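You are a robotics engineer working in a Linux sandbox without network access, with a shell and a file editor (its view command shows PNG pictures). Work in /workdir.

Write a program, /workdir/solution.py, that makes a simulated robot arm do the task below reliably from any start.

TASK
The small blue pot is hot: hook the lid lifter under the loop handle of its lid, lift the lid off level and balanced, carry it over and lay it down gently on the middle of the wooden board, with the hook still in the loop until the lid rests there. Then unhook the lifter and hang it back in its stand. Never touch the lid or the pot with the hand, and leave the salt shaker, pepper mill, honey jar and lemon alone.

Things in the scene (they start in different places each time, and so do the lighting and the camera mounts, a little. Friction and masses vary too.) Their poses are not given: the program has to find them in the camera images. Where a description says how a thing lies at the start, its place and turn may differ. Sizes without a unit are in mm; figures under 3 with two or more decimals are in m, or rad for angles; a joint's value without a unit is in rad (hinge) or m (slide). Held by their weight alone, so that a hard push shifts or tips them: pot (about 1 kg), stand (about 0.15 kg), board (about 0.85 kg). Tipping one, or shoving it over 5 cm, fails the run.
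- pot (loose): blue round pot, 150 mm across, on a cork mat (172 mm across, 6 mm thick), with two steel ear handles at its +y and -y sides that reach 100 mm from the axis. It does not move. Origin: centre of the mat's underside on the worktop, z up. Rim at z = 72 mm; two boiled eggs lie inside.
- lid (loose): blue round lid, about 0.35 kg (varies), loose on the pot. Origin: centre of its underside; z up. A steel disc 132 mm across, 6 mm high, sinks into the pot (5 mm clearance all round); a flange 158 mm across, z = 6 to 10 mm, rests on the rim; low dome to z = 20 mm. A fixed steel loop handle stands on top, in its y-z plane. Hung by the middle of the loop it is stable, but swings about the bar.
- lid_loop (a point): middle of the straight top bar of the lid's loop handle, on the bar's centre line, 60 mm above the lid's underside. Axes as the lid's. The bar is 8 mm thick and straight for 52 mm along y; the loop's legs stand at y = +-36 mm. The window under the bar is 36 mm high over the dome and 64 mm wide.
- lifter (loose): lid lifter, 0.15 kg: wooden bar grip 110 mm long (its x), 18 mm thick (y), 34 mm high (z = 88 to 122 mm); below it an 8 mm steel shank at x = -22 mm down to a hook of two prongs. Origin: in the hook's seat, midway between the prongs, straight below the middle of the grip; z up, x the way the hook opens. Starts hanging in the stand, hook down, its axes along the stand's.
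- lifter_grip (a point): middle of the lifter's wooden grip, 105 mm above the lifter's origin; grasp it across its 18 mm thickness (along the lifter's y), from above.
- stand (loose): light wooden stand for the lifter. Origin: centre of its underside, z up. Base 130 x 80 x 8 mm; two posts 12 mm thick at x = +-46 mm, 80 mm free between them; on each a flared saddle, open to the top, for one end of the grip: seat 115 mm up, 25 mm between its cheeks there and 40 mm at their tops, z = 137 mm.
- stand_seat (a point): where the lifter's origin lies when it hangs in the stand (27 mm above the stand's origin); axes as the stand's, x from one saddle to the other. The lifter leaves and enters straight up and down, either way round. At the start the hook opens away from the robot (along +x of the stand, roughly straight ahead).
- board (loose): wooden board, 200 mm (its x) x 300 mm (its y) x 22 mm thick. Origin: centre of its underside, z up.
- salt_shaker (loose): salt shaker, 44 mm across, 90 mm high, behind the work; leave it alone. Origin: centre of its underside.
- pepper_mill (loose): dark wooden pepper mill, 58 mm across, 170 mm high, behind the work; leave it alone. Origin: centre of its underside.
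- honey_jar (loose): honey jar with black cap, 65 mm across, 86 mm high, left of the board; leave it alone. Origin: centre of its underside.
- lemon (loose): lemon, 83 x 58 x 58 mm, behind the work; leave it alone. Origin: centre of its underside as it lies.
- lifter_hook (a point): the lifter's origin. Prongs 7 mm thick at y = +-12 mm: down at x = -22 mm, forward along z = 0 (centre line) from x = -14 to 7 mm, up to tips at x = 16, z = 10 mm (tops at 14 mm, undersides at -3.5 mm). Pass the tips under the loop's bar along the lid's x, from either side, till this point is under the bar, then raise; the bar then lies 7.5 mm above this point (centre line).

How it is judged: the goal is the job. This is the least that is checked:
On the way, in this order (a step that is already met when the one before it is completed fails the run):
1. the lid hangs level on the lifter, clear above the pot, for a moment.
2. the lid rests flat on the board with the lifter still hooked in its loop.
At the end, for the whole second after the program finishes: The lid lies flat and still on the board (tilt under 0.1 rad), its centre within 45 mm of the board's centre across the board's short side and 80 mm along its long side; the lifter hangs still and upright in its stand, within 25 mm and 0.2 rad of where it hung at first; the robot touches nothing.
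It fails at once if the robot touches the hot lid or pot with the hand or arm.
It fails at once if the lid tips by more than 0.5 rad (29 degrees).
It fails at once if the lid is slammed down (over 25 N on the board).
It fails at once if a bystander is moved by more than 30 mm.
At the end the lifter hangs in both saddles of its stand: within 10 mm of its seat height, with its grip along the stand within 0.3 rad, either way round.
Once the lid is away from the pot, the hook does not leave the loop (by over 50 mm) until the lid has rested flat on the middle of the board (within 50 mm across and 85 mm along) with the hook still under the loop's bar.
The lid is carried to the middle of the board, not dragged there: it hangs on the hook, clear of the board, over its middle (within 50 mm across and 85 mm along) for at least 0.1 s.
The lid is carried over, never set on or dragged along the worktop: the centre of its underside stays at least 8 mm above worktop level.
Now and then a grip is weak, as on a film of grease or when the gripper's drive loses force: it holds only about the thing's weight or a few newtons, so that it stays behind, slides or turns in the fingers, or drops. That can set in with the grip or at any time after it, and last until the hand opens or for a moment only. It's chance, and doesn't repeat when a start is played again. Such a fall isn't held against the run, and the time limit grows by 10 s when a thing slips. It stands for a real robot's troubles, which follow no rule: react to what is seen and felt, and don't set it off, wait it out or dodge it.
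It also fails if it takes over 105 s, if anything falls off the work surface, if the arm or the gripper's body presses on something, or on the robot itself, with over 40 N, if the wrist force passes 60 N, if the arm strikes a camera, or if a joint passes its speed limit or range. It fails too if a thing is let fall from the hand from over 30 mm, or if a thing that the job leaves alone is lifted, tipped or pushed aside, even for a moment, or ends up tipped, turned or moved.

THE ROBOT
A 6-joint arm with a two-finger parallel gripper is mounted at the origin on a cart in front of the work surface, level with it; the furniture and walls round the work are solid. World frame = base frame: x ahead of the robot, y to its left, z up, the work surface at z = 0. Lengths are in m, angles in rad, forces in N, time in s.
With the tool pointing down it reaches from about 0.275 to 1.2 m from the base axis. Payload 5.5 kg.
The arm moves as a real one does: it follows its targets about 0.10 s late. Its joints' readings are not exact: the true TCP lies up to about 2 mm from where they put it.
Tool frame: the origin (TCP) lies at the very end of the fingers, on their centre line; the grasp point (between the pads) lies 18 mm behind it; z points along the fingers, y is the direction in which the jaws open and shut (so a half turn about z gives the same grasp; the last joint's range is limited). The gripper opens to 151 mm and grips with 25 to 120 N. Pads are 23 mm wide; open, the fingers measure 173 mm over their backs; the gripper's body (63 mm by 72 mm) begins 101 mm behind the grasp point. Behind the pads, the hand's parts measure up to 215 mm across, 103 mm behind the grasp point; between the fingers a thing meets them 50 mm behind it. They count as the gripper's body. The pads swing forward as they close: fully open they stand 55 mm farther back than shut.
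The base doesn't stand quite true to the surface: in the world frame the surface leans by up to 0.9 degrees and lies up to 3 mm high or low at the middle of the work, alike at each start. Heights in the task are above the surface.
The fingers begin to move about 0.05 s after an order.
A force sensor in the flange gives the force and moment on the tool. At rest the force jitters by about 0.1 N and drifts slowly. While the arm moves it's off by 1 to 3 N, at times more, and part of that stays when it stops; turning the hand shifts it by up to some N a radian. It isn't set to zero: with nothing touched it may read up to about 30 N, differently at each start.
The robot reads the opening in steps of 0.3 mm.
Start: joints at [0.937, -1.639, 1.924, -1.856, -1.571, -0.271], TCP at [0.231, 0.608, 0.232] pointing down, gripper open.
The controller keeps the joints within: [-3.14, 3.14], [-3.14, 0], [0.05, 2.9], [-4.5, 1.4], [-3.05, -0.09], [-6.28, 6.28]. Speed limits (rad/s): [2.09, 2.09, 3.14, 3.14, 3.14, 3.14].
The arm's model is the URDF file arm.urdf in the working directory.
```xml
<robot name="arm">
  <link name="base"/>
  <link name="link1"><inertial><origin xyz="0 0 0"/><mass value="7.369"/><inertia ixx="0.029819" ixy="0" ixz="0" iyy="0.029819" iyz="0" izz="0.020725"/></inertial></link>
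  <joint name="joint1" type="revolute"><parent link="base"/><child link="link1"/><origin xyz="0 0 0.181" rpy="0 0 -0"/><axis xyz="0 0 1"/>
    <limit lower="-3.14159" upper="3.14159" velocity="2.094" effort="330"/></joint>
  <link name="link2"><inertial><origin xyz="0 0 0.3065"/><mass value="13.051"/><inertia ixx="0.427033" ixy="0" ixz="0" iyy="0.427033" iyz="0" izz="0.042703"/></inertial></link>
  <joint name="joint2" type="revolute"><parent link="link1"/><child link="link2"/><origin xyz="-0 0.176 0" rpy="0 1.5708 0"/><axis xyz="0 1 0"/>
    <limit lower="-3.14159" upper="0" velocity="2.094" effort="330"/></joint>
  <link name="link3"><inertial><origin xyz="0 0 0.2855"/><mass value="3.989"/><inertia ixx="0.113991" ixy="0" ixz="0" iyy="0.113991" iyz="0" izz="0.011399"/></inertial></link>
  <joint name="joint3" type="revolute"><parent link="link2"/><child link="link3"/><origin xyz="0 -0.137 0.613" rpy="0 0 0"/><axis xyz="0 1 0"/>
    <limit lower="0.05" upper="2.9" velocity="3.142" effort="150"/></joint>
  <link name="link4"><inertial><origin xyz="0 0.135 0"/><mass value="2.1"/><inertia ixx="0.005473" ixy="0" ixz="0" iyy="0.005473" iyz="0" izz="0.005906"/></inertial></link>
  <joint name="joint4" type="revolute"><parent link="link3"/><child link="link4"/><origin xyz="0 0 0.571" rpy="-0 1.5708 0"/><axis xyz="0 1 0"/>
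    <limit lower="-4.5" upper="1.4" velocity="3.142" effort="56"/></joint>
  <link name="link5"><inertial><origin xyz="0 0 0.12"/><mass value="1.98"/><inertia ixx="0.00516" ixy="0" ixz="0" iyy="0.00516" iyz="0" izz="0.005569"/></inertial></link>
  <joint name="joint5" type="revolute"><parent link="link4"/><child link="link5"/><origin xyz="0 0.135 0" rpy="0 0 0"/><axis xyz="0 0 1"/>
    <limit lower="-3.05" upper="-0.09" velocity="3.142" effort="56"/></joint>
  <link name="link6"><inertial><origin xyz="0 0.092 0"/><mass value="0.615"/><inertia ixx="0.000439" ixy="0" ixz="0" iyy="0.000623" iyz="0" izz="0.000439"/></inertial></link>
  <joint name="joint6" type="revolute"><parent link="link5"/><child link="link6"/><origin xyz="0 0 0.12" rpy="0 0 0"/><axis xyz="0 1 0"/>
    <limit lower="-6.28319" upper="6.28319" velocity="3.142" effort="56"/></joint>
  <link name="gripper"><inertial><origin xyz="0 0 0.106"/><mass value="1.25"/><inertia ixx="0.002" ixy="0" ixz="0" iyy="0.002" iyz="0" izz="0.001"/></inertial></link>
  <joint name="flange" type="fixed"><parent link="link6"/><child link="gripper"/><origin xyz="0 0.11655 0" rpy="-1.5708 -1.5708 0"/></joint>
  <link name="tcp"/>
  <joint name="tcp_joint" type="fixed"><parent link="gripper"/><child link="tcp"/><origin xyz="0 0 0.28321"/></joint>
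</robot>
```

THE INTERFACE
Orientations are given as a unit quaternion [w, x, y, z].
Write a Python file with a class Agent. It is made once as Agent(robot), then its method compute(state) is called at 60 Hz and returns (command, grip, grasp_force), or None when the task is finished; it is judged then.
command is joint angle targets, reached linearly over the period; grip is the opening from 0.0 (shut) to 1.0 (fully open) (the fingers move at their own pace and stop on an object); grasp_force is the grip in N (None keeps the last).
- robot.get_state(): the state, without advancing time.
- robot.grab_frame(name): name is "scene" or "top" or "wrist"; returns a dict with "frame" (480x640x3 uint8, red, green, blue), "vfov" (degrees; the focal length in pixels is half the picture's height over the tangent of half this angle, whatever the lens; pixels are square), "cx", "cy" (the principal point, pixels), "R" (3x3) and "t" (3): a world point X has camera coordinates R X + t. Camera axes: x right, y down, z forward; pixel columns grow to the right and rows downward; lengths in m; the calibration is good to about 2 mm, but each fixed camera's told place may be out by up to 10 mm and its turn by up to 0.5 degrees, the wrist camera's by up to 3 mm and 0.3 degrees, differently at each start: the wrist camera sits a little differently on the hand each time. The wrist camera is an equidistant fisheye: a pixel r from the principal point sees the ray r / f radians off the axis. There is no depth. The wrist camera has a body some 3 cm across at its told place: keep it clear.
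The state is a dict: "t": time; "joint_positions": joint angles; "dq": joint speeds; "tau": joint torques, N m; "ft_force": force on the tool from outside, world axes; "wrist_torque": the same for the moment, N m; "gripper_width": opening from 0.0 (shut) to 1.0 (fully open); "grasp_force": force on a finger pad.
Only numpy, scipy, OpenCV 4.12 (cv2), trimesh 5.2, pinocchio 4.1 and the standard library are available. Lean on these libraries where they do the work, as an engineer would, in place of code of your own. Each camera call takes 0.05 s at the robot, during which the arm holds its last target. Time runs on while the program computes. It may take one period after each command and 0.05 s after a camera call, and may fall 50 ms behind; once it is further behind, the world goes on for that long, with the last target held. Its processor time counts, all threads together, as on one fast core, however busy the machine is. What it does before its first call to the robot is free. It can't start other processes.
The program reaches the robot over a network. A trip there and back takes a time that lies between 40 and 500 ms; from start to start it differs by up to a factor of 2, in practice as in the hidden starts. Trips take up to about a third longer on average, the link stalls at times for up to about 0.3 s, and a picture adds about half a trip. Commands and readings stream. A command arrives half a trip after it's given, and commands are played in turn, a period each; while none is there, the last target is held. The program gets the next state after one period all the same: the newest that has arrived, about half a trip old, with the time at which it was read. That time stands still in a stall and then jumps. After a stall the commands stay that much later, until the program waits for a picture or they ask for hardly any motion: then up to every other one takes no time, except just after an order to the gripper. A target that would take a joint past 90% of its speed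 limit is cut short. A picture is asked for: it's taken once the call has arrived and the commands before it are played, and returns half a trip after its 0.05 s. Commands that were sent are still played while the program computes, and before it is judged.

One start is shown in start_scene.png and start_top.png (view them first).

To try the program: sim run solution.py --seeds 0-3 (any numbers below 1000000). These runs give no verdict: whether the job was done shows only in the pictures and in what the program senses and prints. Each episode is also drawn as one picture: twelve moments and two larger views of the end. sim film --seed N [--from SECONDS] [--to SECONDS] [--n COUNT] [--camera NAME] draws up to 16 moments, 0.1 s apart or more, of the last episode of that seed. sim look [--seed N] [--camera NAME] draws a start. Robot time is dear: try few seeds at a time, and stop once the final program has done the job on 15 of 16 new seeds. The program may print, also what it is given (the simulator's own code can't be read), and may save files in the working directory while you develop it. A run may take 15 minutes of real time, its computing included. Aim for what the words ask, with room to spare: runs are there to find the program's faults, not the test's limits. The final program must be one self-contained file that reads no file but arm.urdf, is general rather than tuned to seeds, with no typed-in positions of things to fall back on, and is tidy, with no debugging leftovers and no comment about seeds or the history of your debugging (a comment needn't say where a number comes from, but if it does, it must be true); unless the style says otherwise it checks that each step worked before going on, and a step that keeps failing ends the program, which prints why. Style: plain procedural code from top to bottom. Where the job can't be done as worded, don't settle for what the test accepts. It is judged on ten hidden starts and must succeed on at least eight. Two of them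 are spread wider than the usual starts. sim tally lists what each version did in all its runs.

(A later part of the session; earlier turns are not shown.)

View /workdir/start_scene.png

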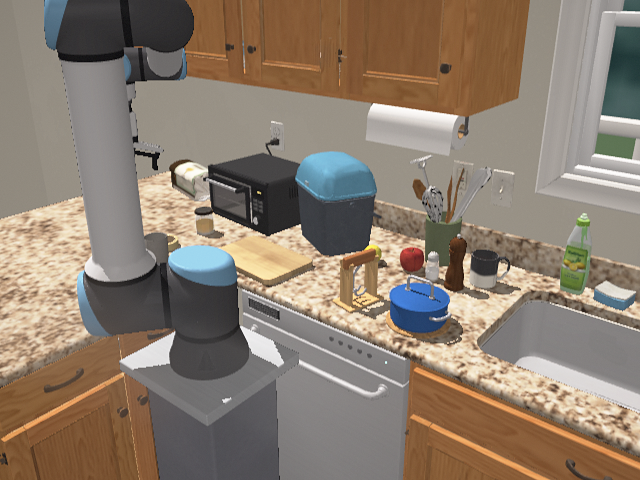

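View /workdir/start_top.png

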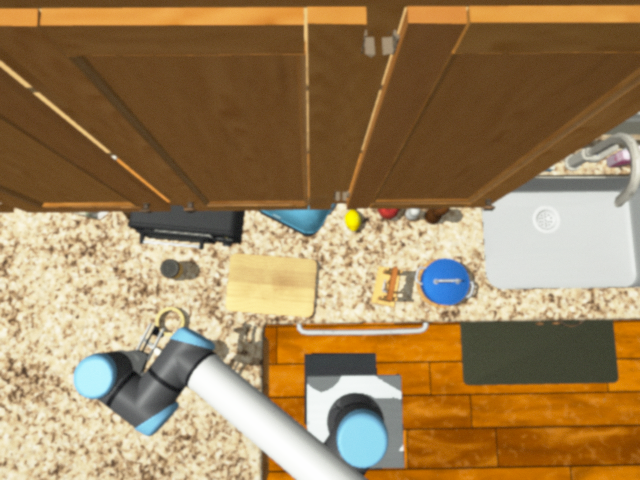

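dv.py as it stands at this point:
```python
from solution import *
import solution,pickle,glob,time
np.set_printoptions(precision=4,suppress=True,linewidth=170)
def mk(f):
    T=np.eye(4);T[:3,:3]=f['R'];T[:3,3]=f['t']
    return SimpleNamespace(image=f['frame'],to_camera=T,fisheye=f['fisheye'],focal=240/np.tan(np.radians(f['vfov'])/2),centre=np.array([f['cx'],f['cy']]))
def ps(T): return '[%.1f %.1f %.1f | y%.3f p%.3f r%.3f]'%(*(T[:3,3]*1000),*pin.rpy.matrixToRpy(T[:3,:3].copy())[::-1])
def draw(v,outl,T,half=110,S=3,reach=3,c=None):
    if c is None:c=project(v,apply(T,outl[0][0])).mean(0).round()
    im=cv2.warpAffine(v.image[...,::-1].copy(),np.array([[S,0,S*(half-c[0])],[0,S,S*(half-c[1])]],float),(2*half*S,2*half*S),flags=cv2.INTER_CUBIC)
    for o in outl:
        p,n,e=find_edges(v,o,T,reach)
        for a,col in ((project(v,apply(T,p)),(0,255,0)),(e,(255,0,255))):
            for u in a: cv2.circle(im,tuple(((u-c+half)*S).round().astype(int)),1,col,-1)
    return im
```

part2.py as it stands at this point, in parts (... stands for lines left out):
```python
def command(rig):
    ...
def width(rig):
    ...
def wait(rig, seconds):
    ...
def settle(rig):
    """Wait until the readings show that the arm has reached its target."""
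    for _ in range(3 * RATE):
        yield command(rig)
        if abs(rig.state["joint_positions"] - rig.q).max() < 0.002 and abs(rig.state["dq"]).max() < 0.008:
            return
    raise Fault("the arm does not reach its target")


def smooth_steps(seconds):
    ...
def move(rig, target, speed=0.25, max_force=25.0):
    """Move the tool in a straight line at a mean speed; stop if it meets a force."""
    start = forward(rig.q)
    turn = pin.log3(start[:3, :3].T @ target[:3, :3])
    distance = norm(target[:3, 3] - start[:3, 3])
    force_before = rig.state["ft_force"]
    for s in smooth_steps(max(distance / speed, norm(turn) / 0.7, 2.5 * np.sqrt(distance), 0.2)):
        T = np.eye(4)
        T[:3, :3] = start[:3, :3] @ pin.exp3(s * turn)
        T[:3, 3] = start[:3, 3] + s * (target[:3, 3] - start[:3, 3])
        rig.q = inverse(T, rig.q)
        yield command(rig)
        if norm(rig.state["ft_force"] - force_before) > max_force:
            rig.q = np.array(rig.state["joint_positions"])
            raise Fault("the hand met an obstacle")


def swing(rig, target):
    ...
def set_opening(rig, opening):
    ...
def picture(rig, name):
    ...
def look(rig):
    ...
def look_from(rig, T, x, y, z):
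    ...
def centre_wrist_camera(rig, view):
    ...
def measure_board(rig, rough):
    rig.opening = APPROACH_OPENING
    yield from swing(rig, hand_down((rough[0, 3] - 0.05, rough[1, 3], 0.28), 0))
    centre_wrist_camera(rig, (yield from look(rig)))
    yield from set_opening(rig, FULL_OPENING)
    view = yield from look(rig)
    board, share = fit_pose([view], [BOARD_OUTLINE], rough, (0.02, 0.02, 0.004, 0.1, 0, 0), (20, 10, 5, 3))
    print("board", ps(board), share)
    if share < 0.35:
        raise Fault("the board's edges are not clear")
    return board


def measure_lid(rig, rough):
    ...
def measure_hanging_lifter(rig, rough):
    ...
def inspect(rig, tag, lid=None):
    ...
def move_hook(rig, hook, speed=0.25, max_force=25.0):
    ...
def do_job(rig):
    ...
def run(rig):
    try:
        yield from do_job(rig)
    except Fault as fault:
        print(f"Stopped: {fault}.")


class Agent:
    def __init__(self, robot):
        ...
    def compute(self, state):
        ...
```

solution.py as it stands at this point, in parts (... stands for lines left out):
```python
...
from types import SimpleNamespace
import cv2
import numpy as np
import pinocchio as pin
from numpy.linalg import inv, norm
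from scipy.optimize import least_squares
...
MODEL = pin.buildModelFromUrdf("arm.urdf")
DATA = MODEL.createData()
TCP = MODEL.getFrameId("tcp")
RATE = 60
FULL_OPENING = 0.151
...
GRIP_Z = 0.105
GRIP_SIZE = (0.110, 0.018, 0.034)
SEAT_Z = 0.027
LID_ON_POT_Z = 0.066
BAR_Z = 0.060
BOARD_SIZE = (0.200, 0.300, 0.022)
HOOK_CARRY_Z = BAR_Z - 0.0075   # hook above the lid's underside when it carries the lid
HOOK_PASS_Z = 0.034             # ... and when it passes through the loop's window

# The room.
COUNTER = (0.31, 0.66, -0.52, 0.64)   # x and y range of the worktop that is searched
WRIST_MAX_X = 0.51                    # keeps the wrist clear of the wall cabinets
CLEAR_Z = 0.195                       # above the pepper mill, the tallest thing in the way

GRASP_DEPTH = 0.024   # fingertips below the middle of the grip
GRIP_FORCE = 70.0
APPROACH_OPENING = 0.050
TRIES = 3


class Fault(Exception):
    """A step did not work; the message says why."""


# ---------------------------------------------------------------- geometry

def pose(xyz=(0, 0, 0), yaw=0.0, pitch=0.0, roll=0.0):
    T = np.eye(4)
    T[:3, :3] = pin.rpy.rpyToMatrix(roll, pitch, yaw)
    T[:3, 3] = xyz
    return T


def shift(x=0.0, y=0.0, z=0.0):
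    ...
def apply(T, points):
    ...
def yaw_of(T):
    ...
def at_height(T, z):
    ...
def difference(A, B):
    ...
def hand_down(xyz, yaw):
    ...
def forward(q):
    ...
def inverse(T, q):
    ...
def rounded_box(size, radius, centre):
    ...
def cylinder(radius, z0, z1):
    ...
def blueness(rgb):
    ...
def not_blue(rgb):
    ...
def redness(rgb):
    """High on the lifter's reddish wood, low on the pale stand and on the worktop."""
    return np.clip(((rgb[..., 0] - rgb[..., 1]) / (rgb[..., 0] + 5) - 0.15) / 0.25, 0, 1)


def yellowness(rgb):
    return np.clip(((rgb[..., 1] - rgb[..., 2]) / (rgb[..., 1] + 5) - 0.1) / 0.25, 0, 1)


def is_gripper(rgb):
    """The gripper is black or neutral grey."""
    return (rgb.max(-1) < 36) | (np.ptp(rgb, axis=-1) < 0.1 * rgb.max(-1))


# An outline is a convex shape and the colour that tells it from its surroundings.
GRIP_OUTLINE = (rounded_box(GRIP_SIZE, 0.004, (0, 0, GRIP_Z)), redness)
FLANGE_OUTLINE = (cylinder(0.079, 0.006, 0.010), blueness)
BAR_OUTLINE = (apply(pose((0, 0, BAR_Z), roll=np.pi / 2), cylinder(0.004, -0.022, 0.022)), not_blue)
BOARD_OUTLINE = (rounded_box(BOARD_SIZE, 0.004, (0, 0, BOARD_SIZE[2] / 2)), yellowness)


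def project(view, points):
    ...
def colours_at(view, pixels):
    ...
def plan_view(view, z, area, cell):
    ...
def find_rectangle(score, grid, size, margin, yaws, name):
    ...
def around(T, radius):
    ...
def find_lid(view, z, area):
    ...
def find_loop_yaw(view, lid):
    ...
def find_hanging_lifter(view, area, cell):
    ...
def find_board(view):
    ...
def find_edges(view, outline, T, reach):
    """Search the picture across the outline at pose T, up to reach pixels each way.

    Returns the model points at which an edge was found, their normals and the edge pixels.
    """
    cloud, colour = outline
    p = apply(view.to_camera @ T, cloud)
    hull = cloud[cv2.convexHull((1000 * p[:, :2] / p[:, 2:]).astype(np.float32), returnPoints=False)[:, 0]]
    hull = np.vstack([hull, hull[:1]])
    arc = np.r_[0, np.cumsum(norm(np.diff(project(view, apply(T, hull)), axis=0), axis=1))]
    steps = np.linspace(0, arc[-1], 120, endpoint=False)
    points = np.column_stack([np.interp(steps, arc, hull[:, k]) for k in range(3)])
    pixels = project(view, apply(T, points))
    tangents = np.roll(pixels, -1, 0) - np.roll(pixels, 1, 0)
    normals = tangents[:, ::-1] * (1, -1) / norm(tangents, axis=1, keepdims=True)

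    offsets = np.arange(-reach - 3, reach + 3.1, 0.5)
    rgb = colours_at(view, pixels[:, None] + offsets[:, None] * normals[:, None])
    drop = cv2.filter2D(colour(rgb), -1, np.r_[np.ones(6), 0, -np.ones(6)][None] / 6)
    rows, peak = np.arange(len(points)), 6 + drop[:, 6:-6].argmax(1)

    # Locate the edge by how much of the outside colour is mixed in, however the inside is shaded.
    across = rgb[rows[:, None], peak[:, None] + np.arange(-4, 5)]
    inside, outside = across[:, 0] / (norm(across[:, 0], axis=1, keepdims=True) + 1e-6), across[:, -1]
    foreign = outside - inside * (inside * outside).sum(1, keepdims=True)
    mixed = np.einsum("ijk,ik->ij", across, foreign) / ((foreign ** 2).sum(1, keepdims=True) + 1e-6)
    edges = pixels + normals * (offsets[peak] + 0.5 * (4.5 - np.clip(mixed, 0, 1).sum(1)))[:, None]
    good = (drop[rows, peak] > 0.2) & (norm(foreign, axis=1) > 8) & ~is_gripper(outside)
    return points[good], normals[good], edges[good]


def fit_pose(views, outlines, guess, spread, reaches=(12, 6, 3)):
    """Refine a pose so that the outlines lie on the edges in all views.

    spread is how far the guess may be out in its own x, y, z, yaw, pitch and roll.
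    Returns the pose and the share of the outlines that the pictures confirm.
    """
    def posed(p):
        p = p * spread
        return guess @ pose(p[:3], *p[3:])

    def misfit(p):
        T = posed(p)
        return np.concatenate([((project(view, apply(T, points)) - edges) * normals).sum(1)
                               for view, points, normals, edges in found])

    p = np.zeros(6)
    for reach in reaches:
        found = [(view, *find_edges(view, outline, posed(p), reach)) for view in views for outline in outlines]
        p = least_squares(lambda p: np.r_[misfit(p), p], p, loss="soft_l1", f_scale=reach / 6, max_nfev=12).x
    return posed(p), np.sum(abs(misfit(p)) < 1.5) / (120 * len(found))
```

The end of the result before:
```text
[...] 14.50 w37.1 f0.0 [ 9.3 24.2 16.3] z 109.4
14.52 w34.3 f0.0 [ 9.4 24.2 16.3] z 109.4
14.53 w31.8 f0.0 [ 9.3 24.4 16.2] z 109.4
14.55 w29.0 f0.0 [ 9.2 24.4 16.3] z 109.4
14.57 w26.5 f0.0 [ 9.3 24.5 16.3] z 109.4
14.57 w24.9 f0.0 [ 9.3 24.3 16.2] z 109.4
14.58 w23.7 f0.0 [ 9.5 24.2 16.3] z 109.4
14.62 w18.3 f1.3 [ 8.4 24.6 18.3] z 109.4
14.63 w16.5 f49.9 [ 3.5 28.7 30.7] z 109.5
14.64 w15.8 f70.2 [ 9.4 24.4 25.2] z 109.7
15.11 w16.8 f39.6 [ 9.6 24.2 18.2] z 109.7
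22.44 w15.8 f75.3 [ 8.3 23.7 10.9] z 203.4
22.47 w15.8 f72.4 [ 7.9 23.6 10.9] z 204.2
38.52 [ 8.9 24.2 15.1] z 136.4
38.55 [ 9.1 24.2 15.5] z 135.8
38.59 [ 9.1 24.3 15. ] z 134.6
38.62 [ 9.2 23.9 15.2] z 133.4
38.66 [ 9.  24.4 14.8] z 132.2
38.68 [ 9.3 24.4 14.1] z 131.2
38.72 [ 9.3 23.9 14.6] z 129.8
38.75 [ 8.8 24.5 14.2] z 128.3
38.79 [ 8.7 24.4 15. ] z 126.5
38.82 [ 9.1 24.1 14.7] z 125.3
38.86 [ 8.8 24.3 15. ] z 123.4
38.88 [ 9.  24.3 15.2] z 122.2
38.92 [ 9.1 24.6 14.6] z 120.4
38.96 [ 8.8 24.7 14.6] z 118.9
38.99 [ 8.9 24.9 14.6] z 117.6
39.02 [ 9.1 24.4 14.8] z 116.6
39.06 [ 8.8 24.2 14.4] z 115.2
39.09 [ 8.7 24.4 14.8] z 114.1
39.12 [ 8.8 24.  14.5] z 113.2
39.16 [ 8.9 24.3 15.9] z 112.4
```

```bash
cd /workdir; python3 -c "
from dv import *
V,L=pickle.load(open('d/r_0896f9.pkl','rb'))
W=[v for v in V if v.name=='wrist']
out=[]
for z in (.1,.15,.2,.25):
    ims=[]
    for v in (V[0],W[1],W[2]):
        im,g=plan_view(v,z,(.42,.72,-.05,.65),.0015);im=im[::-1,::-1,::-1].astype(np.uint8).copy()
        for x in (.55,.6): r=int((.72-x)/.0015);im[r,::3]=(0,0,255)
        ims.append(im)
    out.append(np.hstack(ims))
a=np.vstack(out);b=np.hstack([cv2.resize(W[i].image[130:370,200:440,::-1],(467,467)) for i in (4,5,-1)])
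cv2.imwrite('m.png',np.vstack([a,b[:,:a.shape[1]]]))
"
```

View /workdir/m.png

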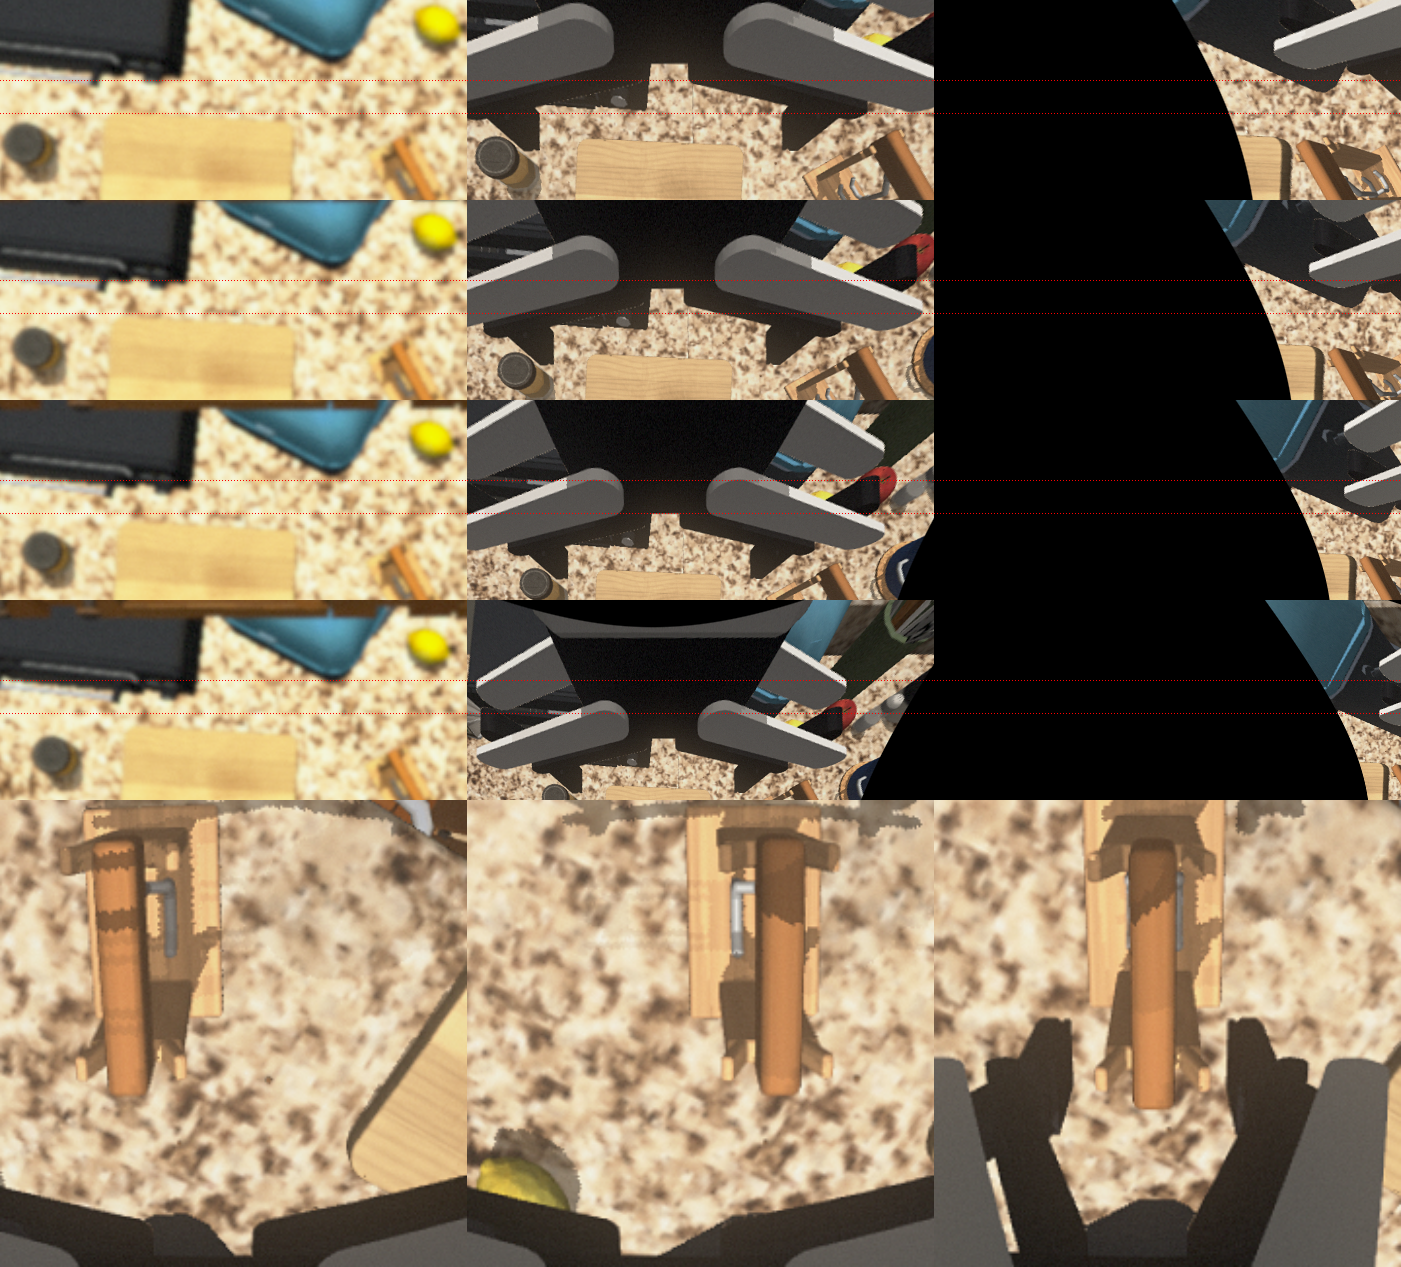

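```bash
cd /workdir; python3 - <<'E'
s=open('part1.py').read()
a=s.index('# The room.');b=s.index('# ---------------------------------------------------------------- geometry')
s=s[:a]+'''HOOK_IN_X = 0.001               # hook along the lid's x when the bar lies in its seat
HOOK_OUT_X = -0.037             # ... and when its tips are clear of the bar

# The room.
COUNTER = (0.31, 0.66, -0.52, 0.64)   # x and y range of the worktop that is searched
WRIST_MAX_X = 0.51                    # keeps the wrist clear of the wall cabinets
LID_MAX_X = 0.49                      # keeps the carried lid clear of the bin
CLEAR_Z = 0.20                        # above the pepper mill, the tallest thing in the way

GRASP_DEPTH = 0.024     # fingertips below the middle of the grip
GRIP_FORCE = 70.0
APPROACH_OPENING = 0.042
TRIES = 4
REGRIP_UNTIL = 62.0     # s; later than this a fresh grip would not leave time for the job


class Fault(Exception):
    """A step did not work; the message says why."""


class Blocked(Fault):
    """The hand met an unexpected force."""


class Dropped(Fault):
    """The lifter is no longer between the fingers."""


'''+s[b:].replace('\n\n\n# ---------------------------------------------------------------- geometry','',0)
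s=s.replace("passes through the loop's window\n\nHOOK_IN","passes through the loop's window\nHOOK_IN")
s=s.replace("- 0.15) / 0.25, 0, 1)","- 0.15) / 0.25, 0, 1.2)").replace("drop[rows, peak] > 0.2)","drop[rows, peak] > 0.13)")
s=s.replace("rounded_box(GRIP_SIZE, 0.004, (0, 0, GRIP_Z))","rounded_box(GRIP_SIZE, 0.004, (0, 0, 0))")
s=s.replace("def fit_pose(views, outlines, guess, spread, reaches=(12, 6, 3)):","def fit_pose(views, outlines, guess, spread, reaches=(12, 6, 3)):")
s=s.replace("np.sum(abs(misfit(p)) < 1.5)","np.sum(abs(misfit(p)) < 1.0)")
s+='''

def fit_lifter(views, guess, spread, reaches=(12, 6, 3)):
    """fit_pose for the lifter, by its grip, about whose middle it may be turned."""
    grip, share = fit_pose(views, [GRIP_OUTLINE], guess @ shift(z=GRIP_Z), spread, reaches)
    return grip @ shift(z=-GRIP_Z), share


def fit_held_lifter(view, expected):
    """Where the lifter is in the fingers: as expected, unless slid or turned fits clearly better."""
    spread = (0.002, 0.002, 0.004, 0, 0.06, 0)
    best, best_share = fit_lifter([view], expected, spread, (3, 2))
    best_share += 0.04
    for slide in (0.0, 0.008, 0.016, 0.024):
        for turn in (-0.3, -0.15, 0.0, 0.15):
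            if slide or turn:
                guess = expected @ pose((0, 0, GRIP_Z - slide), pitch=turn) @ shift(z=-GRIP_Z)
                lifter, share = fit_lifter([view], guess, spread, (5, 2))
                if share > best_share:
                    best, best_share = lifter, share
    return best, best_share
'''
open('part1.py','w').write(s)
E
cp part1.py solution.py; cat > t5.py <<'E'
from dv import *
import sys
for n in sorted(glob.glob('d/r_*')):
  V,L=pickle.load(open(n,'rb'))
  o=[]
  for v in V:
    if hasattr(v,'tag') and v.tag!='open':
      t=time.time();T,s=fit_held_lifter(v,v.lifter);d=inv(v.lifter@shift(z=GRIP_Z))@T@shift(z=GRIP_Z)
      o.append('%s %.0f,%.1f,%.2f'%(v.tag[:2],d[0,3]*1e3,d[2,3]*1e3,d[0,2]))
  if o:
    W=[v for v in V if v.name=='wrist'];seat=[v for v in V if getattr(v,'tag','')=='open'][0].lifter
    e,s=fit_lifter([W[-1]],seat,(.01,.01,.01,.1,0,0))
    print(n[4:10],' | '.join(o),'%.2fs'%(time.time()-t),ps(inv(seat)@e),'%.2f'%s)
E
python3 t5.py
```

```text
0896f9 sh 2,-0.5,0.01 | up 1,-0.8,0.00 | be 0,-0.8,-0.01 | in 0,-0.7,-0.01 | ha -0,-1.4,-0.01 | ov -0,-1.4,-0.01 | re 0,-0.7,-0.01 | ou 0,-0.6,-0.00 | ab -0,-0.6,-0.01 | se 1,-0.6,0.01 0.31s [3.1 0.2 -5.5 | y-0.001 p0.000 r0.000] 0.83
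11d78f sh 0,-0.2,0.00 | up -0,-0.6,-0.00 | be 0,-0.7,0.00 | in 0,-0.8,0.00 | ha -0,-3.9,-0.01 | ov -0,-3.5,0.00 | re -0,-3.3,0.01 | ou -0,-2.5,-0.00 | ab -0,-2.8,0.01 0.47s [-31.1 0.5 168.3 | y-0.020 p0.000 r0.000] 0.23
20b327 sh 0,1.2,0.01 | up -0,0.7,0.01 | be -0,0.3,0.01 | in -0,0.3,0.00 | ha -0,-0.2,-0.00 | ov -1,-0.1,0.00 | re -0,0.2,-0.00 | ou -0,0.5,-0.00 | ab -0,0.9,0.00 | se 0,1.2,0.01 0.31s [0.1 -0.0 0.5 | y0.001 p-0.000 r0.000] 0.99
2176ea sh 0,0.2,-0.02 | up -0,-0.3,-0.00 | be -0,0.5,0.00 | in -0,0.4,-0.00 | ha -1,-0.1,-0.01 | ov -0,0.0,-0.00 | re -0,0.3,-0.00 | ou -0,0.4,-0.00 | ab -0,0.3,0.04 | se 0,0.3,-0.01 0.34s [0.1 -0.2 -0.1 | y-0.002 p0.000 r0.000] 0.88
2938b6 sh 1,-1.8,0.06 | up 0,-1.4,0.04 | be -0,-0.2,0.02 | in 0,-1.7,0.04 | ha -0,-1.3,0.00 | ov -0,-1.0,0.02 | re 0,-0.9,0.02 | ou -0,-0.6,0.02 | ab -0,-0.7,0.01 | se 0,-1.3,0.03 0.28s [0.5 -0.0 -1.5 | y0.001 p-0.000 r-0.000] 0.86
32f8f9 sh 0,-1.1,-0.01 | up -0,-1.6,-0.01 | be 0,-1.6,-0.01 | in 0,-1.4,-0.01 | ha -0,-1.8,-0.01 | ov -0,-1.5,-0.00 | re -0,-1.1,-0.00 | ou 0,-1.5,-0.01 | ab -0,-1.9,-0.02 | se -0,-1.3,-0.01 0.29s [0.2 0.3 -1.3 | y-0.001 p0.000 r0.000] 0.85
38df87 sh 1,-0.6,0.01 | up 0,-0.6,0.01 | be 0,-1.2,0.00 | in 0,-1.3,0.01 | ha 0,-2.0,0.01 | ov -0,-1.4,0.00 | re 0,-0.9,0.00 | ou 0,-1.2,0.01 | ab 0,-1.2,-0.00 | se 0,-0.9,0.01 0.28s [0.4 -0.1 -1.2 | y-0.000 p0.000 r0.000] 0.86
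426da4 sh 0,0.4,0.02 | up 0,-0.0,0.03 | be 0,-0.4,0.02 | in -0,-0.3,0.01 | ha -0,-0.4,0.02 | ov -0,-0.7,0.01 | re 0,-0.2,0.01 | ou 0,-0.1,0.02 | ab -0,0.1,0.02 | se -0,-0.2,0.02 0.31s [0.1 0.2 -0.8 | y0.000 p0.000 r0.000] 0.87
bdf482 sh 1,-0.5,0.03 | up 0,-1.3,0.03 | be 0,-1.3,0.02 | in 0,-1.6,0.02 | ha -0,-1.5,0.01 | ov -0,-1.5,0.02 | re -0,-0.9,0.03 | ou -0,-0.9,0.02 | ab 0,-0.9,0.04 | se 0,-0.2,0.05 0.28s [0.1 0.1 -0.8 | y0.001 p0.000 r0.000] 0.88
e799b5 sh 1,-0.2,0.02 | up 0,-0.6,0.01 | be 0,-1.4,0.00 | in 0,-1.3,0.00 | ha -0,-2.0,0.00 | ov 0,-1.7,-0.00 | re 0,-1.1,0.00 | ou 0,-1.3,-0.00 | ab 0,-1.2,0.02 | se 0,-0.9,0.01 0.31s [0.1 -0.1 -0.4 | y-0.001 p0.000 r0.000] 0.87
ef9bac sh 0,0.2,-0.00 | up -0,-0.3,-0.00 | be -0,0.1,0.01 | in -0,0.1,0.01 | ha -0,-1.4,-0.01 | ov -1,-0.8,0.00 | re -0,-0.2,0.01 | ou -0,0.0,0.01 | ab -0,-0.1,0.01 | se -0,-0.5,-0.00 0.34s [-0.0 -0.2 -0.3 | y-0.001 p0.000 r0.000] 0.88
f9f483 sh 0,0.5,0.01 | up -0,-0.2,0.01 | be -0,-0.5,-0.00 | in -0,-0.3,-0.00 | ha -0,-0.7,-0.00 | ov -0,-0.4,0.00 | re -0,-0.1,0.00 | ou -0,-0.3,0.00 | ab -0,-0.7,-0.01 | se -0,-0.1,0.01 0.30s [-0.4 0.1 0.2 | y0.001 p-0.000 r0.000] 0.89
```

```bash
cd /workdir; python3 - <<'E'
s=open('part1.py').read()
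a=s.index('def is_gripper');b=s.index('# An outline is')
s=s[:a]+s[b:]
s=s.replace(" & ~is_gripper(outside)"," & (outside.max(1) > BLACK)")
s=s.replace("TRIES = 4\n","BLACK = 36              # pixels darker than this are the gripper's\nTRIES = 4\n").replace("REGRIP_UNTIL = 62.0","REGRIP_UNTIL = 56.0")
s=s.replace('''    best, best_share = fit_lifter([view], expected, spread, (3, 2))
    best_share += 0.04
''','''    best, share = fit_lifter([view], expected, spread, (3, 2))
    to_beat = share + 0.04
''').replace('''                if share > best_share:
                    best, best_share = lifter, share
    return best, best_share''','''                if share > to_beat:
                    best, to_beat = lifter, share
    return best''')
s=s.replace("grip @ shift(z=-GRIP_Z), share","grip @ shift(z=-GRIP_Z), share")
open('part1.py','w').write(s)
E
cat > part2.py <<'E'


# ---------------------------------------------------------------- arm, gripper, cameras

def command(rig):
    return rig.q, rig.opening / FULL_OPENING, GRIP_FORCE


def width(rig):
    return rig.state["gripper_width"] * FULL_OPENING


def hook_pose(rig):
    return forward(rig.q) @ rig.held


def settle(rig):
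    """Wait until the readings show that the arm has come to rest at its target."""
    for _ in range(4 * RATE):
        yield command(rig)
        if abs(rig.state["joint_positions"] - rig.q).max() < 0.003 and abs(rig.state["dq"]).max() < 0.01:
            return
    raise Fault("the arm does not reach its target")


def upward_force(rig):
    """Mean upward force on the tool once the arm is at rest."""
    yield from settle(rig)
    readings = []
    for _ in range(16):
        yield command(rig)
        readings.append(rig.state["ft_force"][2])
    return np.mean(readings[-6:])


def smooth_steps(seconds):
    u = np.linspace(0, 1, int(seconds * RATE) + 2)[1:]
    return u ** 3 * (10 - 15 * u + 6 * u ** 2)


def move_joints(rig, goal):
    start = rig.q
    for s in smooth_steps(max(abs(goal - start).max() / 1.1, 0.3)):
        rig.q = start + s * (goal - start)
        yield command(rig)


def move(rig, target, speed=0.25, max_force=20.0):
    """Move the tool in a straight line at a mean speed; go back to the contact if it meets a force."""
    start = forward(rig.q)
    turn = pin.log3(start[:3, :3].T @ target[:3, :3])
    distance = norm(target[:3, 3] - start[:3, 3])
    force_before = np.array(rig.state["ft_force"])
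    for s in smooth_steps(max(distance / speed, norm(turn) / 0.7, 2.5 * np.sqrt(distance))):
        T = np.eye(4)
        T[:3, :3] = start[:3, :3] @ pin.exp3(s * turn)
        T[:3, 3] = start[:3, 3] + s * (target[:3, 3] - start[:3, 3])
        rig.q = inverse(T, rig.q)
        yield command(rig)
        if norm(rig.state["ft_force"] - force_before) > max_force:
            yield from move_joints(rig, np.array(rig.state["joint_positions"]))
            raise Blocked("the hand met an obstacle")


def move_hook(rig, hook, speed=0.25, max_force=20.0):
    """Bring the held lifter to a pose, with the hand leaning no further than the room allows."""
    tool = hook @ inv(rig.held)
    lean = np.arcsin(tool[:3, 2] @ pose(yaw=yaw_of(hook))[:3, 0])
    least_lean = (hook[0, 3] - WRIST_MAX_X - 0.04) / WRIST_LENGTH
    pivot = hook @ shift(z=GRIP_Z / 2)
    tool = pivot @ pose(pitch=lean - np.clip(lean, least_lean, 0.35)) @ inv(pivot) @ tool
    yield from move(rig, tool, speed, max_force)


def set_opening(rig, opening):
    """Open or shut the fingers and wait until they get there or stop on something."""
    rig.opening = opening
    first = last = width(rig)
    since = rig.state["t"]
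    for _ in range(3 * RATE):
        yield command(rig)
        if abs(width(rig) - last) > 0.0005:
            last, since = width(rig), rig.state["t"]
        if abs(last - opening) < 0.002 or (abs(last - first) > 0.002 and rig.state["t"] > since + 0.15):
            return


def picture(rig, name):
    frame = rig.robot.grab_frame(name)
    to_camera = np.eye(4)
    to_camera[:3, :3], to_camera[:3, 3] = frame["R"], frame["t"]
    if name == "wrist":
        to_camera = shift(x=rig.camera_offset) @ to_camera
    return SimpleNamespace(image=frame["frame"], to_camera=to_camera, fisheye=name == "wrist",
                           focal=240 / np.tan(np.radians(frame["vfov"]) / 2),
                           centre=np.array([frame["cx"], frame["cy"]]))


def look(rig):
    yield from settle(rig)
    return picture(rig, "wrist")


def look_twice(rig, thing, x):
    """Two wrist pictures from above a thing, one from either side of it, with the fingers open."""
    views = []
    side = 1 if forward(rig.q)[1, 3] > thing[1, 3] else -1
    rig.opening = FULL_OPENING
    for y in (0.042 * side, -0.042 * side):
        target = hand_down(apply(thing, (x, y, 0)), yaw_of(thing))
        target[0, 3], target[2, 3] = np.clip(target[0, 3], 0.36, WRIST_MAX_X), CLEAR_Z + 0.01
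        yield from move(rig, target)
        yield from set_opening(rig, FULL_OPENING)
        views.append((yield from look(rig)))
    return views


# ---------------------------------------------------------------- measuring the things

def centre_wrist_camera(rig):
    """Correct the wrist camera's sideways place by the inner edges of the two black pads."""
    for _ in range(TRIES):
        view = yield from look(rig)
        y = width(rig) / 2 + np.arange(-0.007, 0.007, 0.0002)
        rows = np.array([np.c_[np.full_like(y, 0.008), y, np.full_like(y, z)]
                         for z in np.linspace(-0.012, -0.007, 6)])
        edges = []
        for side in (1, -1):
            rgb = colours_at(view, project(view, apply(forward(rig.q), rows * (1, side, 1))))
            brightness = np.minimum(rgb.max(-1), 110).mean(0)
            edges.append(y[4 + (brightness[:-8] - brightness[8:]).argmax()])
        if abs(sum(edges) - width(rig)) < 0.004:
            rig.camera_offset += (edges[0] - edges[1]) / 2
            return
    raise Fault("the wrist camera does not see the pads")


def measure_board(rig, rough):
    yield from set_opening(rig, FULL_OPENING)
    for _ in range(TRIES):
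        view = yield from look(rig)
        board, share = fit_pose([view], [BOARD_OUTLINE], rough, (0.02, 0.02, 0.004, 0.1, 0, 0), (20, 10, 5, 3))
        if share > 0.3:
            return board
        rough = find_board(view)
    raise Fault("the board's edges are not clear")


def measure_lid(rig, rough):
    for _ in range(TRIES):
        views = yield from look_twice(rig, at_height(pose(rough[:3, 3]), LID_ON_POT_Z), 0.04)
        rough = find_lid(views[0], LID_ON_POT_Z, around(rough, 0.15))
        lid, _ = fit_pose(views, [FLANGE_OUTLINE], rough, (0.01, 0.01, 0.01, 0, 0, 0))
        lid, share = fit_pose(views, [FLANGE_OUTLINE, BAR_OUTLINE], find_loop_yaw(views[0], lid),
                              (0.005, 0.005, 0.005, 0.1, 0, 0), (4, 3))
        if share > 0.55 and abs(lid[2, 3] - LID_ON_POT_Z) < 0.014:
            return lid
    raise Fault("the lid is not seen lying on the pot")


def measure_hanging_lifter(rig, rough):
    for _ in range(TRIES):
        views = yield from look_twice(rig, rough, 0.0)
        rough = find_hanging_lifter(views[0], around(rough, 0.11), 0.002)
        lifter, share = fit_lifter(views, rough, (0.01, 0.01, 0.01, 0.1, 0, 0))
        if share > 0.35 and abs(lifter[2, 3] - SEAT_Z) < 0.014:
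            return lifter
    raise Fault("the lifter is not seen hanging in its stand")


def see_lid(view, expected):
    """The lid's place in a picture taken with the lifter in hand."""
    lid, share = fit_pose([view], [FLANGE_OUTLINE], expected, (0.01, 0.01, 0.01, 0, 0, 0), (20, 8, 3))
    if share < 0.25:
        raise Fault("the lid is not where it should be")
    return lid


def check_grip(rig):
    """Look at the lifter in the fingers, follow it if it has slipped, and note a weak grip."""
    view = yield from look(rig)
    if width(rig) < GRIP_SIZE[1] / 2:
        raise Dropped("the lifter has left the fingers")
    lifter = fit_held_lifter(view, hook_pose(rig))
    slide, turn = difference(hook_pose(rig) @ shift(z=GRIP_Z), lifter @ shift(z=GRIP_Z))
    if slide > 0.003 or turn > 0.09:
        print(f"The lifter slid {1000 * slide:.0f} mm and turned {turn:.2f} rad in the fingers.")
        rig.held = inv(forward(rig.q)) @ lifter
        rig.weak = True
    if rig.state["grasp_force"] < 0.75 * GRIP_FORCE:
        rig.weak = True
    return view


def check_firm_grip(rig):
    """check_grip, but a weak grip is a fault as long as there is time for a fresh one."""
    view = yield from check_grip(rig)
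    if rig.weak and rig.state["t"] < REGRIP_UNTIL:
        raise Fault("the grip is weak")
    return view


# ---------------------------------------------------------------- the steps of the job

def survey(rig):
    """Find the things roughly from above, then go over the board and measure it."""
    top = picture(rig, "top")
    scene = SimpleNamespace(lid=find_lid(top, LID_ON_POT_Z, COUNTER), board=find_board(top),
                            seat=find_hanging_lifter(top, COUNTER, 0.003))
    yield from move(rig, at_height(forward(rig.q), 0.28))
    rig.opening = APPROACH_OPENING
    x, y = scene.board[0, 3] - 0.05, scene.board[1, 3]
    q1 = np.arctan2(y, x) - 0.3
    yield from move_joints(rig, inverse(hand_down((x, y, 0.28), 0), np.r_[q1, rig.q[1:5], q1 - np.pi]))
    yield from centre_wrist_camera(rig)
    scene.board = yield from measure_board(rig, scene.board)
    return scene


def grasp_lifter(rig, scene):
    """Grip the hanging lifter from above; the hand leans back if the work is near the cabinets."""
    lean = np.clip((max(scene.seat[0, 3], scene.lid[0, 3]) - WRIST_MAX_X) / WRIST_LENGTH, 0, 0.25)
    rig.held = inv(pose((0, 0, GRIP_Z), pitch=-lean) @ hand_down((0, 0, -GRASP_DEPTH), 0))
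    rig.weak = False
    rig.opening = APPROACH_OPENING
    yield from move_hook(rig, scene.seat @ shift(z=0.09))
    yield from set_opening(rig, APPROACH_OPENING)
    view = yield from look(rig)
    scene.seat, _ = fit_lifter([view], scene.seat, (0.002, 0.003, 0.0003, 0.02, 0, 0), (5, 3))
    yield from move_hook(rig, scene.seat, 0.08, 10)
    yield from set_opening(rig, 0.0)
    if abs(width(rig) - GRIP_SIZE[1]) > 0.006:
        raise Dropped("the fingers did not close on the grip")


def release_lifter(rig):
    yield from set_opening(rig, APPROACH_OPENING)
    tool = forward(rig.q)
    yield from move(rig, at_height(tool, max(tool[2, 3], CLEAR_Z)), 0.1)


def lower_into_stand(rig, seat):
    """Lower the lifter until the saddles are felt to carry it."""
    if hook_pose(rig)[2, 3] > seat[2, 3] + 0.04:
        yield from move_hook(rig, seat @ shift(z=0.03), 0.1, 8)
        yield from check_grip(rig)
    try:
        yield from move_hook(rig, seat @ shift(z=0.005), 0.025, 5)
        free = yield from upward_force(rig)
        for z in (0.003, 0.0015, 0.0, -0.0015, -0.003):
            yield from move_hook(rig, seat @ shift(z=z))
            if (yield from upward_force(rig)) > free + 1.0:
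                break
    except Blocked:
        if hook_pose(rig)[2, 3] > seat[2, 3] + 0.015:
            raise


def hang_lifter(rig, seat):
    """Hang the lifter in its stand, from wherever it is held, and let go."""
    above = at_height(seat, CLEAR_Z)
    if norm((hook_pose(rig) - seat)[:2, 3]) > 0.04:
        yield from move_hook(rig, at_height(hook_pose(rig), CLEAR_Z), 0.15)
        yield from move_hook(rig, above)
        yield from check_grip(rig)
    for _ in range(TRIES):
        try:
            yield from move_hook(rig, at_height(seat, hook_pose(rig)[2, 3]))
            yield from lower_into_stand(rig, seat)
            yield from release_lifter(rig)
            return
        except Blocked:
            print("The lifter caught on the stand.")
            yield from move_hook(rig, at_height(hook_pose(rig), CLEAR_Z), 0.1)
            yield from check_grip(rig)
    raise Fault("the lifter does not go into its stand")


def fetch_lifter(rig, scene):
    """Take the lifter straight up out of its stand, with a grip that holds."""
    for _ in range(TRIES):
        scene.seat = yield from measure_hanging_lifter(rig, scene.seat)
        try:
            yield from grasp_lifter(rig, scene)
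            for z in (scene.seat[2, 3] + 0.015, CLEAR_Z):
                yield from move_hook(rig, at_height(scene.seat, z), 0.15)
                yield from check_firm_grip(rig)
            return
        except (Blocked, Dropped) as fault:
            print(f"Taking the lifter again: {fault}.")
            yield from release_lifter(rig)
        except Fault as fault:
            print(f"Taking the lifter again: {fault}.")
            yield from hang_lifter(rig, scene.seat)
    raise Fault("the lifter cannot be taken out of its stand")


def unhook(rig, lid):
    """Lower the hook into the loop's window and draw it out backwards."""
    for _ in range(TRIES):
        x = (inv(lid) @ hook_pose(rig))[0, 3]
        try:
            yield from move_hook(rig, lid @ shift(x, 0, HOOK_PASS_Z), 0.025, 8)
            yield from move_hook(rig, lid @ shift(HOOK_OUT_X, 0, HOOK_PASS_Z), 0.04, 8)
        except Blocked:
            print("The hook caught on the lid.")
        lid = see_lid((yield from check_grip(rig)), lid)
        if (inv(lid) @ hook_pose(rig))[0, 3] < HOOK_OUT_X + 0.009:
            return lid
    raise Fault("the hook does not come out of the loop")


def hook_lid(rig, lid):
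    """Pass the hook under the bar and lift the lid just off the pot; on a fault, back out."""
    before = lid @ shift(HOOK_OUT_X, 0, HOOK_PASS_Z)
    yield from move_hook(rig, at_height(before, CLEAR_Z))
    yield from check_firm_grip(rig)
    yield from move_hook(rig, before, 0.08, 8)
    yield from check_firm_grip(rig)
    try:
        yield from move_hook(rig, lid @ shift(HOOK_IN_X, 0, HOOK_PASS_Z), 0.04, 6)
        seen = see_lid((yield from check_firm_grip(rig)), lid)
        if norm((seen - lid)[:2, 3]) > 0.005:
            raise Fault("the hook is not under the middle of the bar")
        lifted = lid @ shift(z=0.017)
        yield from move_hook(rig, lifted @ shift(HOOK_IN_X, 0, HOOK_CARRY_Z), 0.025, 12)
        seen = see_lid((yield from check_firm_grip(rig)), lifted)
        if seen[2, 3] < lid[2, 3] + 0.007 or norm((seen - lifted)[:2, 3]) > 0.007:
            raise Fault("the lid does not hang level on the hook")
    except Dropped:
        raise
    except Fault:
        yield from unhook(rig, lid)
        raise


def carry_lid(rig, rest):
    """Carry the hanging lid over everything to just above the place where it is to rest."""
    height = CLEAR_Z + HOOK_CARRY_Z
    over_pot = at_height(hook_pose(rig), height)
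    yield from move_hook(rig, over_pot, 0.12)
    if over_pot[0, 3] > LID_MAX_X + 0.015:
        yield from move_hook(rig, shift(x=LID_MAX_X - over_pot[0, 3]) @ over_pot)
    hover = rest @ shift(z=0.03)
    yield from move_hook(rig, at_height(hover @ shift(HOOK_IN_X), height), 0.22)
    yield from move_hook(rig, hover @ shift(HOOK_IN_X, 0, HOOK_CARRY_Z), 0.13)
    see_lid((yield from check_grip(rig)), hover)


def lay_lid_down(rig, rest):
    """Lower the lid slowly until it stays behind on the board; returns where it lies."""
    lid = rest
    for _ in range(TRIES):
        yield from move_hook(rig, at_height(rest, lid[2, 3]) @ shift(HOOK_IN_X, 0, HOOK_CARRY_Z - 0.009), 0.02)
        lid = see_lid((yield from check_grip(rig)), lid)
        if difference(lid, rest)[0] > 0.022:
            break
        if (inv(lid) @ hook_pose(rig))[2, 3] < HOOK_CARRY_Z - 0.001:
            return lid
    raise Fault("the lid does not come to rest on the middle of the board")


def do_job(rig):
    scene = yield from survey(rig)

    for _ in range(TRIES):
        scene.lid = yield from measure_lid(rig, scene.lid)
        yield from fetch_lifter(rig, scene)
        try:
            yield from hook_lid(rig, scene.lid)
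            break
        except Dropped:
            raise
        except Fault as fault:
            print(f"Hanging the lifter back to start afresh: {fault}.")
            yield from hang_lifter(rig, scene.seat)
    else:
        raise Fault("the lid cannot be hooked")

    rest = pose(apply(scene.board, (0, 0, BOARD_SIZE[2])), yaw_of(scene.lid))
    yield from carry_lid(rig, rest)
    lid = yield from lay_lid_down(rig, rest)
    yield from unhook(rig, lid)

    yield from hang_lifter(rig, scene.seat)
    lifter = yield from measure_hanging_lifter(rig, scene.seat)
    distance, angle = difference(lifter, scene.seat)
    if distance > 0.012 or angle > 0.15:
        raise Fault("the lifter does not hang as it did")


def run(rig):
    rig.q = np.array(rig.state["joint_positions"])
    try:
        yield from do_job(rig)
        print("Done: the lid lies on the board and the lifter hangs in its stand.")
    except Fault as fault:
        print(f"Stopped: {fault}.")


class Agent:
    def __init__(self, robot):
        self.rig = SimpleNamespace(
            robot=robot, state=None,
            q=None, opening=FULL_OPENING,   # what is being commanded
            camera_offset=0.0,              # sideways correction of the wrist camera
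            held=None, weak=False)          # the lifter's pose in the tool frame; whether the grip gave
        self.commands = run(self.rig)

    def compute(self, state):
        self.rig.state = state
        return next(self.commands, None)
E
sed -i 's/^LID_MAX_X/WRIST_LENGTH = 0.35                   # from the grasp up to the wrist joints\nLID_MAX_X/' part1.py
cat part1.py part2.py > solution.py; sed -i 's/T,s=fit_held/T=fit_held/' t5.py; python3 t5.py | cut -c1-230
cat >> tail.py <<'E'
def _wrap(name):
    f=globals()[name]
    def g(rig,*a):
        r=yield from f(rig,*a)
        print('  %.1f'%rig.state['t'],name,ps(r) if isinstance(r,np.ndarray) else '', 'F',rig.state['ft_force'].round(1),'pad %.0f'%rig.state['grasp_force']);return r
    globals()[name]=g
for _n in 'measure_board measure_lid measure_hanging_lifter grasp_lifter fetch_lifter hook_lid carry_lid lay_lid_down unhook lower_into_stand'.split():_wrap(_n)
_sl=see_lid
def see_lid(v,e):
    r=_sl(v,e);print('     lid',ps(inv(e)@r));return r
_fh=fit_held_lifter
def fit_held_lifter(v,e):
    v.tag='held';v.lifter=e;v.lid=None;r=_fh(v,e);v.fit=r;return r
E
```

```text
0896f9 sh 2,-0.7,0.02 | up 1,-1.1,0.01 | be 0,-0.8,-0.01 | in 0,-1.1,-0.02 | ha -0,-1.6,-0.02 | ov -0,-1.6,-0.01 | re 0,-1.1,-0.02 | ou 0,-1.0,-0.01 | ab -0,-0.6,-0.01 | se 0,-0.6,0.00 0.29s [3.0 0.3 -5.3 | y-0.001 p0.000 r0.000] 
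11d78f sh 0,-0.2,0.00 | up -0,-0.4,-0.00 | be 0,-0.9,0.00 | in 0,-1.0,-0.00 | ha -0,-3.9,-0.01 | ov -1,-3.3,-0.00 | re -0,-3.1,-0.00 | ou -0,-3.0,-0.01 | ab -0,-3.1,-0.00 0.28s [-30.6 -0.1 163.9 | y-0.018 p0.000 r0.000] 0.28
20b327 sh 0,1.1,0.01 | up -0,0.7,0.01 | be -0,0.2,0.00 | in -0,0.2,-0.00 | ha -0,-0.2,-0.00 | ov -1,-0.1,0.00 | re -0,0.2,-0.00 | ou -0,0.5,-0.00 | ab -0,0.8,0.00 | se 0,1.2,0.01 0.30s [0.1 -0.0 0.5 | y0.001 p-0.000 r0.000] 0.99
2176ea sh 0,0.9,-0.01 | up -0,0.4,-0.00 | be -0,0.6,0.00 | in -0,0.4,-0.00 | ha -1,-0.1,-0.00 | ov -0,-0.0,-0.00 | re -0,0.3,-0.00 | ou -0,0.4,-0.00 | ab -0,1.0,0.02 | se 0,0.9,-0.01 0.28s [0.1 -0.2 -0.2 | y-0.001 p0.000 r0.000] 1
2938b6 sh 1,-1.1,0.02 | up 0,-1.8,0.02 | be 0,-1.4,0.01 | in 0,-2.4,0.04 | ha -0,-1.9,0.00 | ov -0,-2.2,0.02 | re 0,-1.7,0.02 | ou 0,-1.6,0.01 | ab 0,-3.3,0.06 | se 0,-2.0,0.02 0.42s [0.5 -0.0 -1.4 | y0.001 p0.000 r-0.000] 0.97
32f8f9 sh 0,-1.1,-0.01 | up -0,-1.5,-0.01 | be 0,-1.5,-0.01 | in 0,-1.4,-0.01 | ha -0,-1.9,-0.01 | ov -0,-1.6,-0.00 | re -0,-1.1,-0.00 | ou 0,-1.5,-0.00 | ab -0,-1.6,-0.01 | se 0,-1.5,-0.01 0.35s [0.3 0.3 -1.4 | y-0.000 p0.000 r0.
38df87 sh 1,-0.4,0.01 | up 0,-0.5,0.01 | be 0,-1.0,0.00 | in 0,-1.1,0.01 | ha 0,-1.6,0.01 | ov -0,-1.3,0.01 | re 0,-0.8,0.00 | ou 0,-1.2,0.01 | ab 0,-1.1,0.00 | se 0,-0.9,0.01 0.31s [0.4 -0.1 -1.3 | y-0.000 p0.000 r0.000] 1.00
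426da4 sh 0,0.1,0.01 | up 0,-0.4,0.02 | be 0,-0.5,0.01 | in -0,-0.5,0.01 | ha -0,-0.5,0.01 | ov -0,-0.8,0.01 | re 0,-0.4,0.01 | ou 0,-0.4,0.01 | ab -0,-0.3,0.01 | se -0,-0.5,0.01 0.31s [0.2 0.2 -1.0 | y0.001 p0.000 r0.000] 1.00
bdf482 sh 1,-0.8,0.02 | up 0,-1.4,0.02 | be 0,-1.4,0.02 | in 0,-1.8,0.02 | ha -0,-1.6,0.01 | ov -0,-1.9,0.02 | re 0,-1.6,0.02 | ou 0,-1.3,0.02 | ab 0,-1.1,0.03 | se -0,-1.4,0.02 0.42s [0.1 0.1 -0.9 | y0.001 p0.000 r0.000] 1.00
e799b5 sh 1,-0.2,0.02 | up 0,-0.6,0.01 | be 0,-1.3,0.00 | in 0,-1.3,0.00 | ha -0,-1.8,0.00 | ov 0,-1.5,0.00 | re 0,-1.0,0.00 | ou 0,-1.1,0.00 | ab 0,-1.6,0.04 | se 0,-0.9,0.01 0.45s [0.0 -0.1 -0.4 | y-0.000 p0.000 r0.000] 0.99
ef9bac sh 0,-0.0,-0.01 | up -0,-0.6,-0.01 | be -0,-0.3,-0.00 | in -0,-0.2,-0.00 | ha -0,-0.7,-0.00 | ov -1,-0.9,-0.00 | re -0,-0.4,0.00 | ou -0,-0.3,0.00 | ab -0,-0.4,0.00 | se -0,-0.6,-0.01 0.40s [0.1 -0.2 -0.6 | y0.000 p0.000 r0
f9f483 sh 0,0.4,0.00 | up -0,-0.3,0.00 | be -0,-0.6,-0.00 | in -0,-0.5,-0.00 | ha -0,-0.9,-0.00 | ov -0,-0.6,-0.00 | re -0,-0.3,-0.00 | ou -0,-0.4,-0.00 | ab -0,-0.3,-0.00 | se -0,-0.2,0.00 0.31s [-0.4 0.1 0.3 | y0.001 p0.000 r0.0
```

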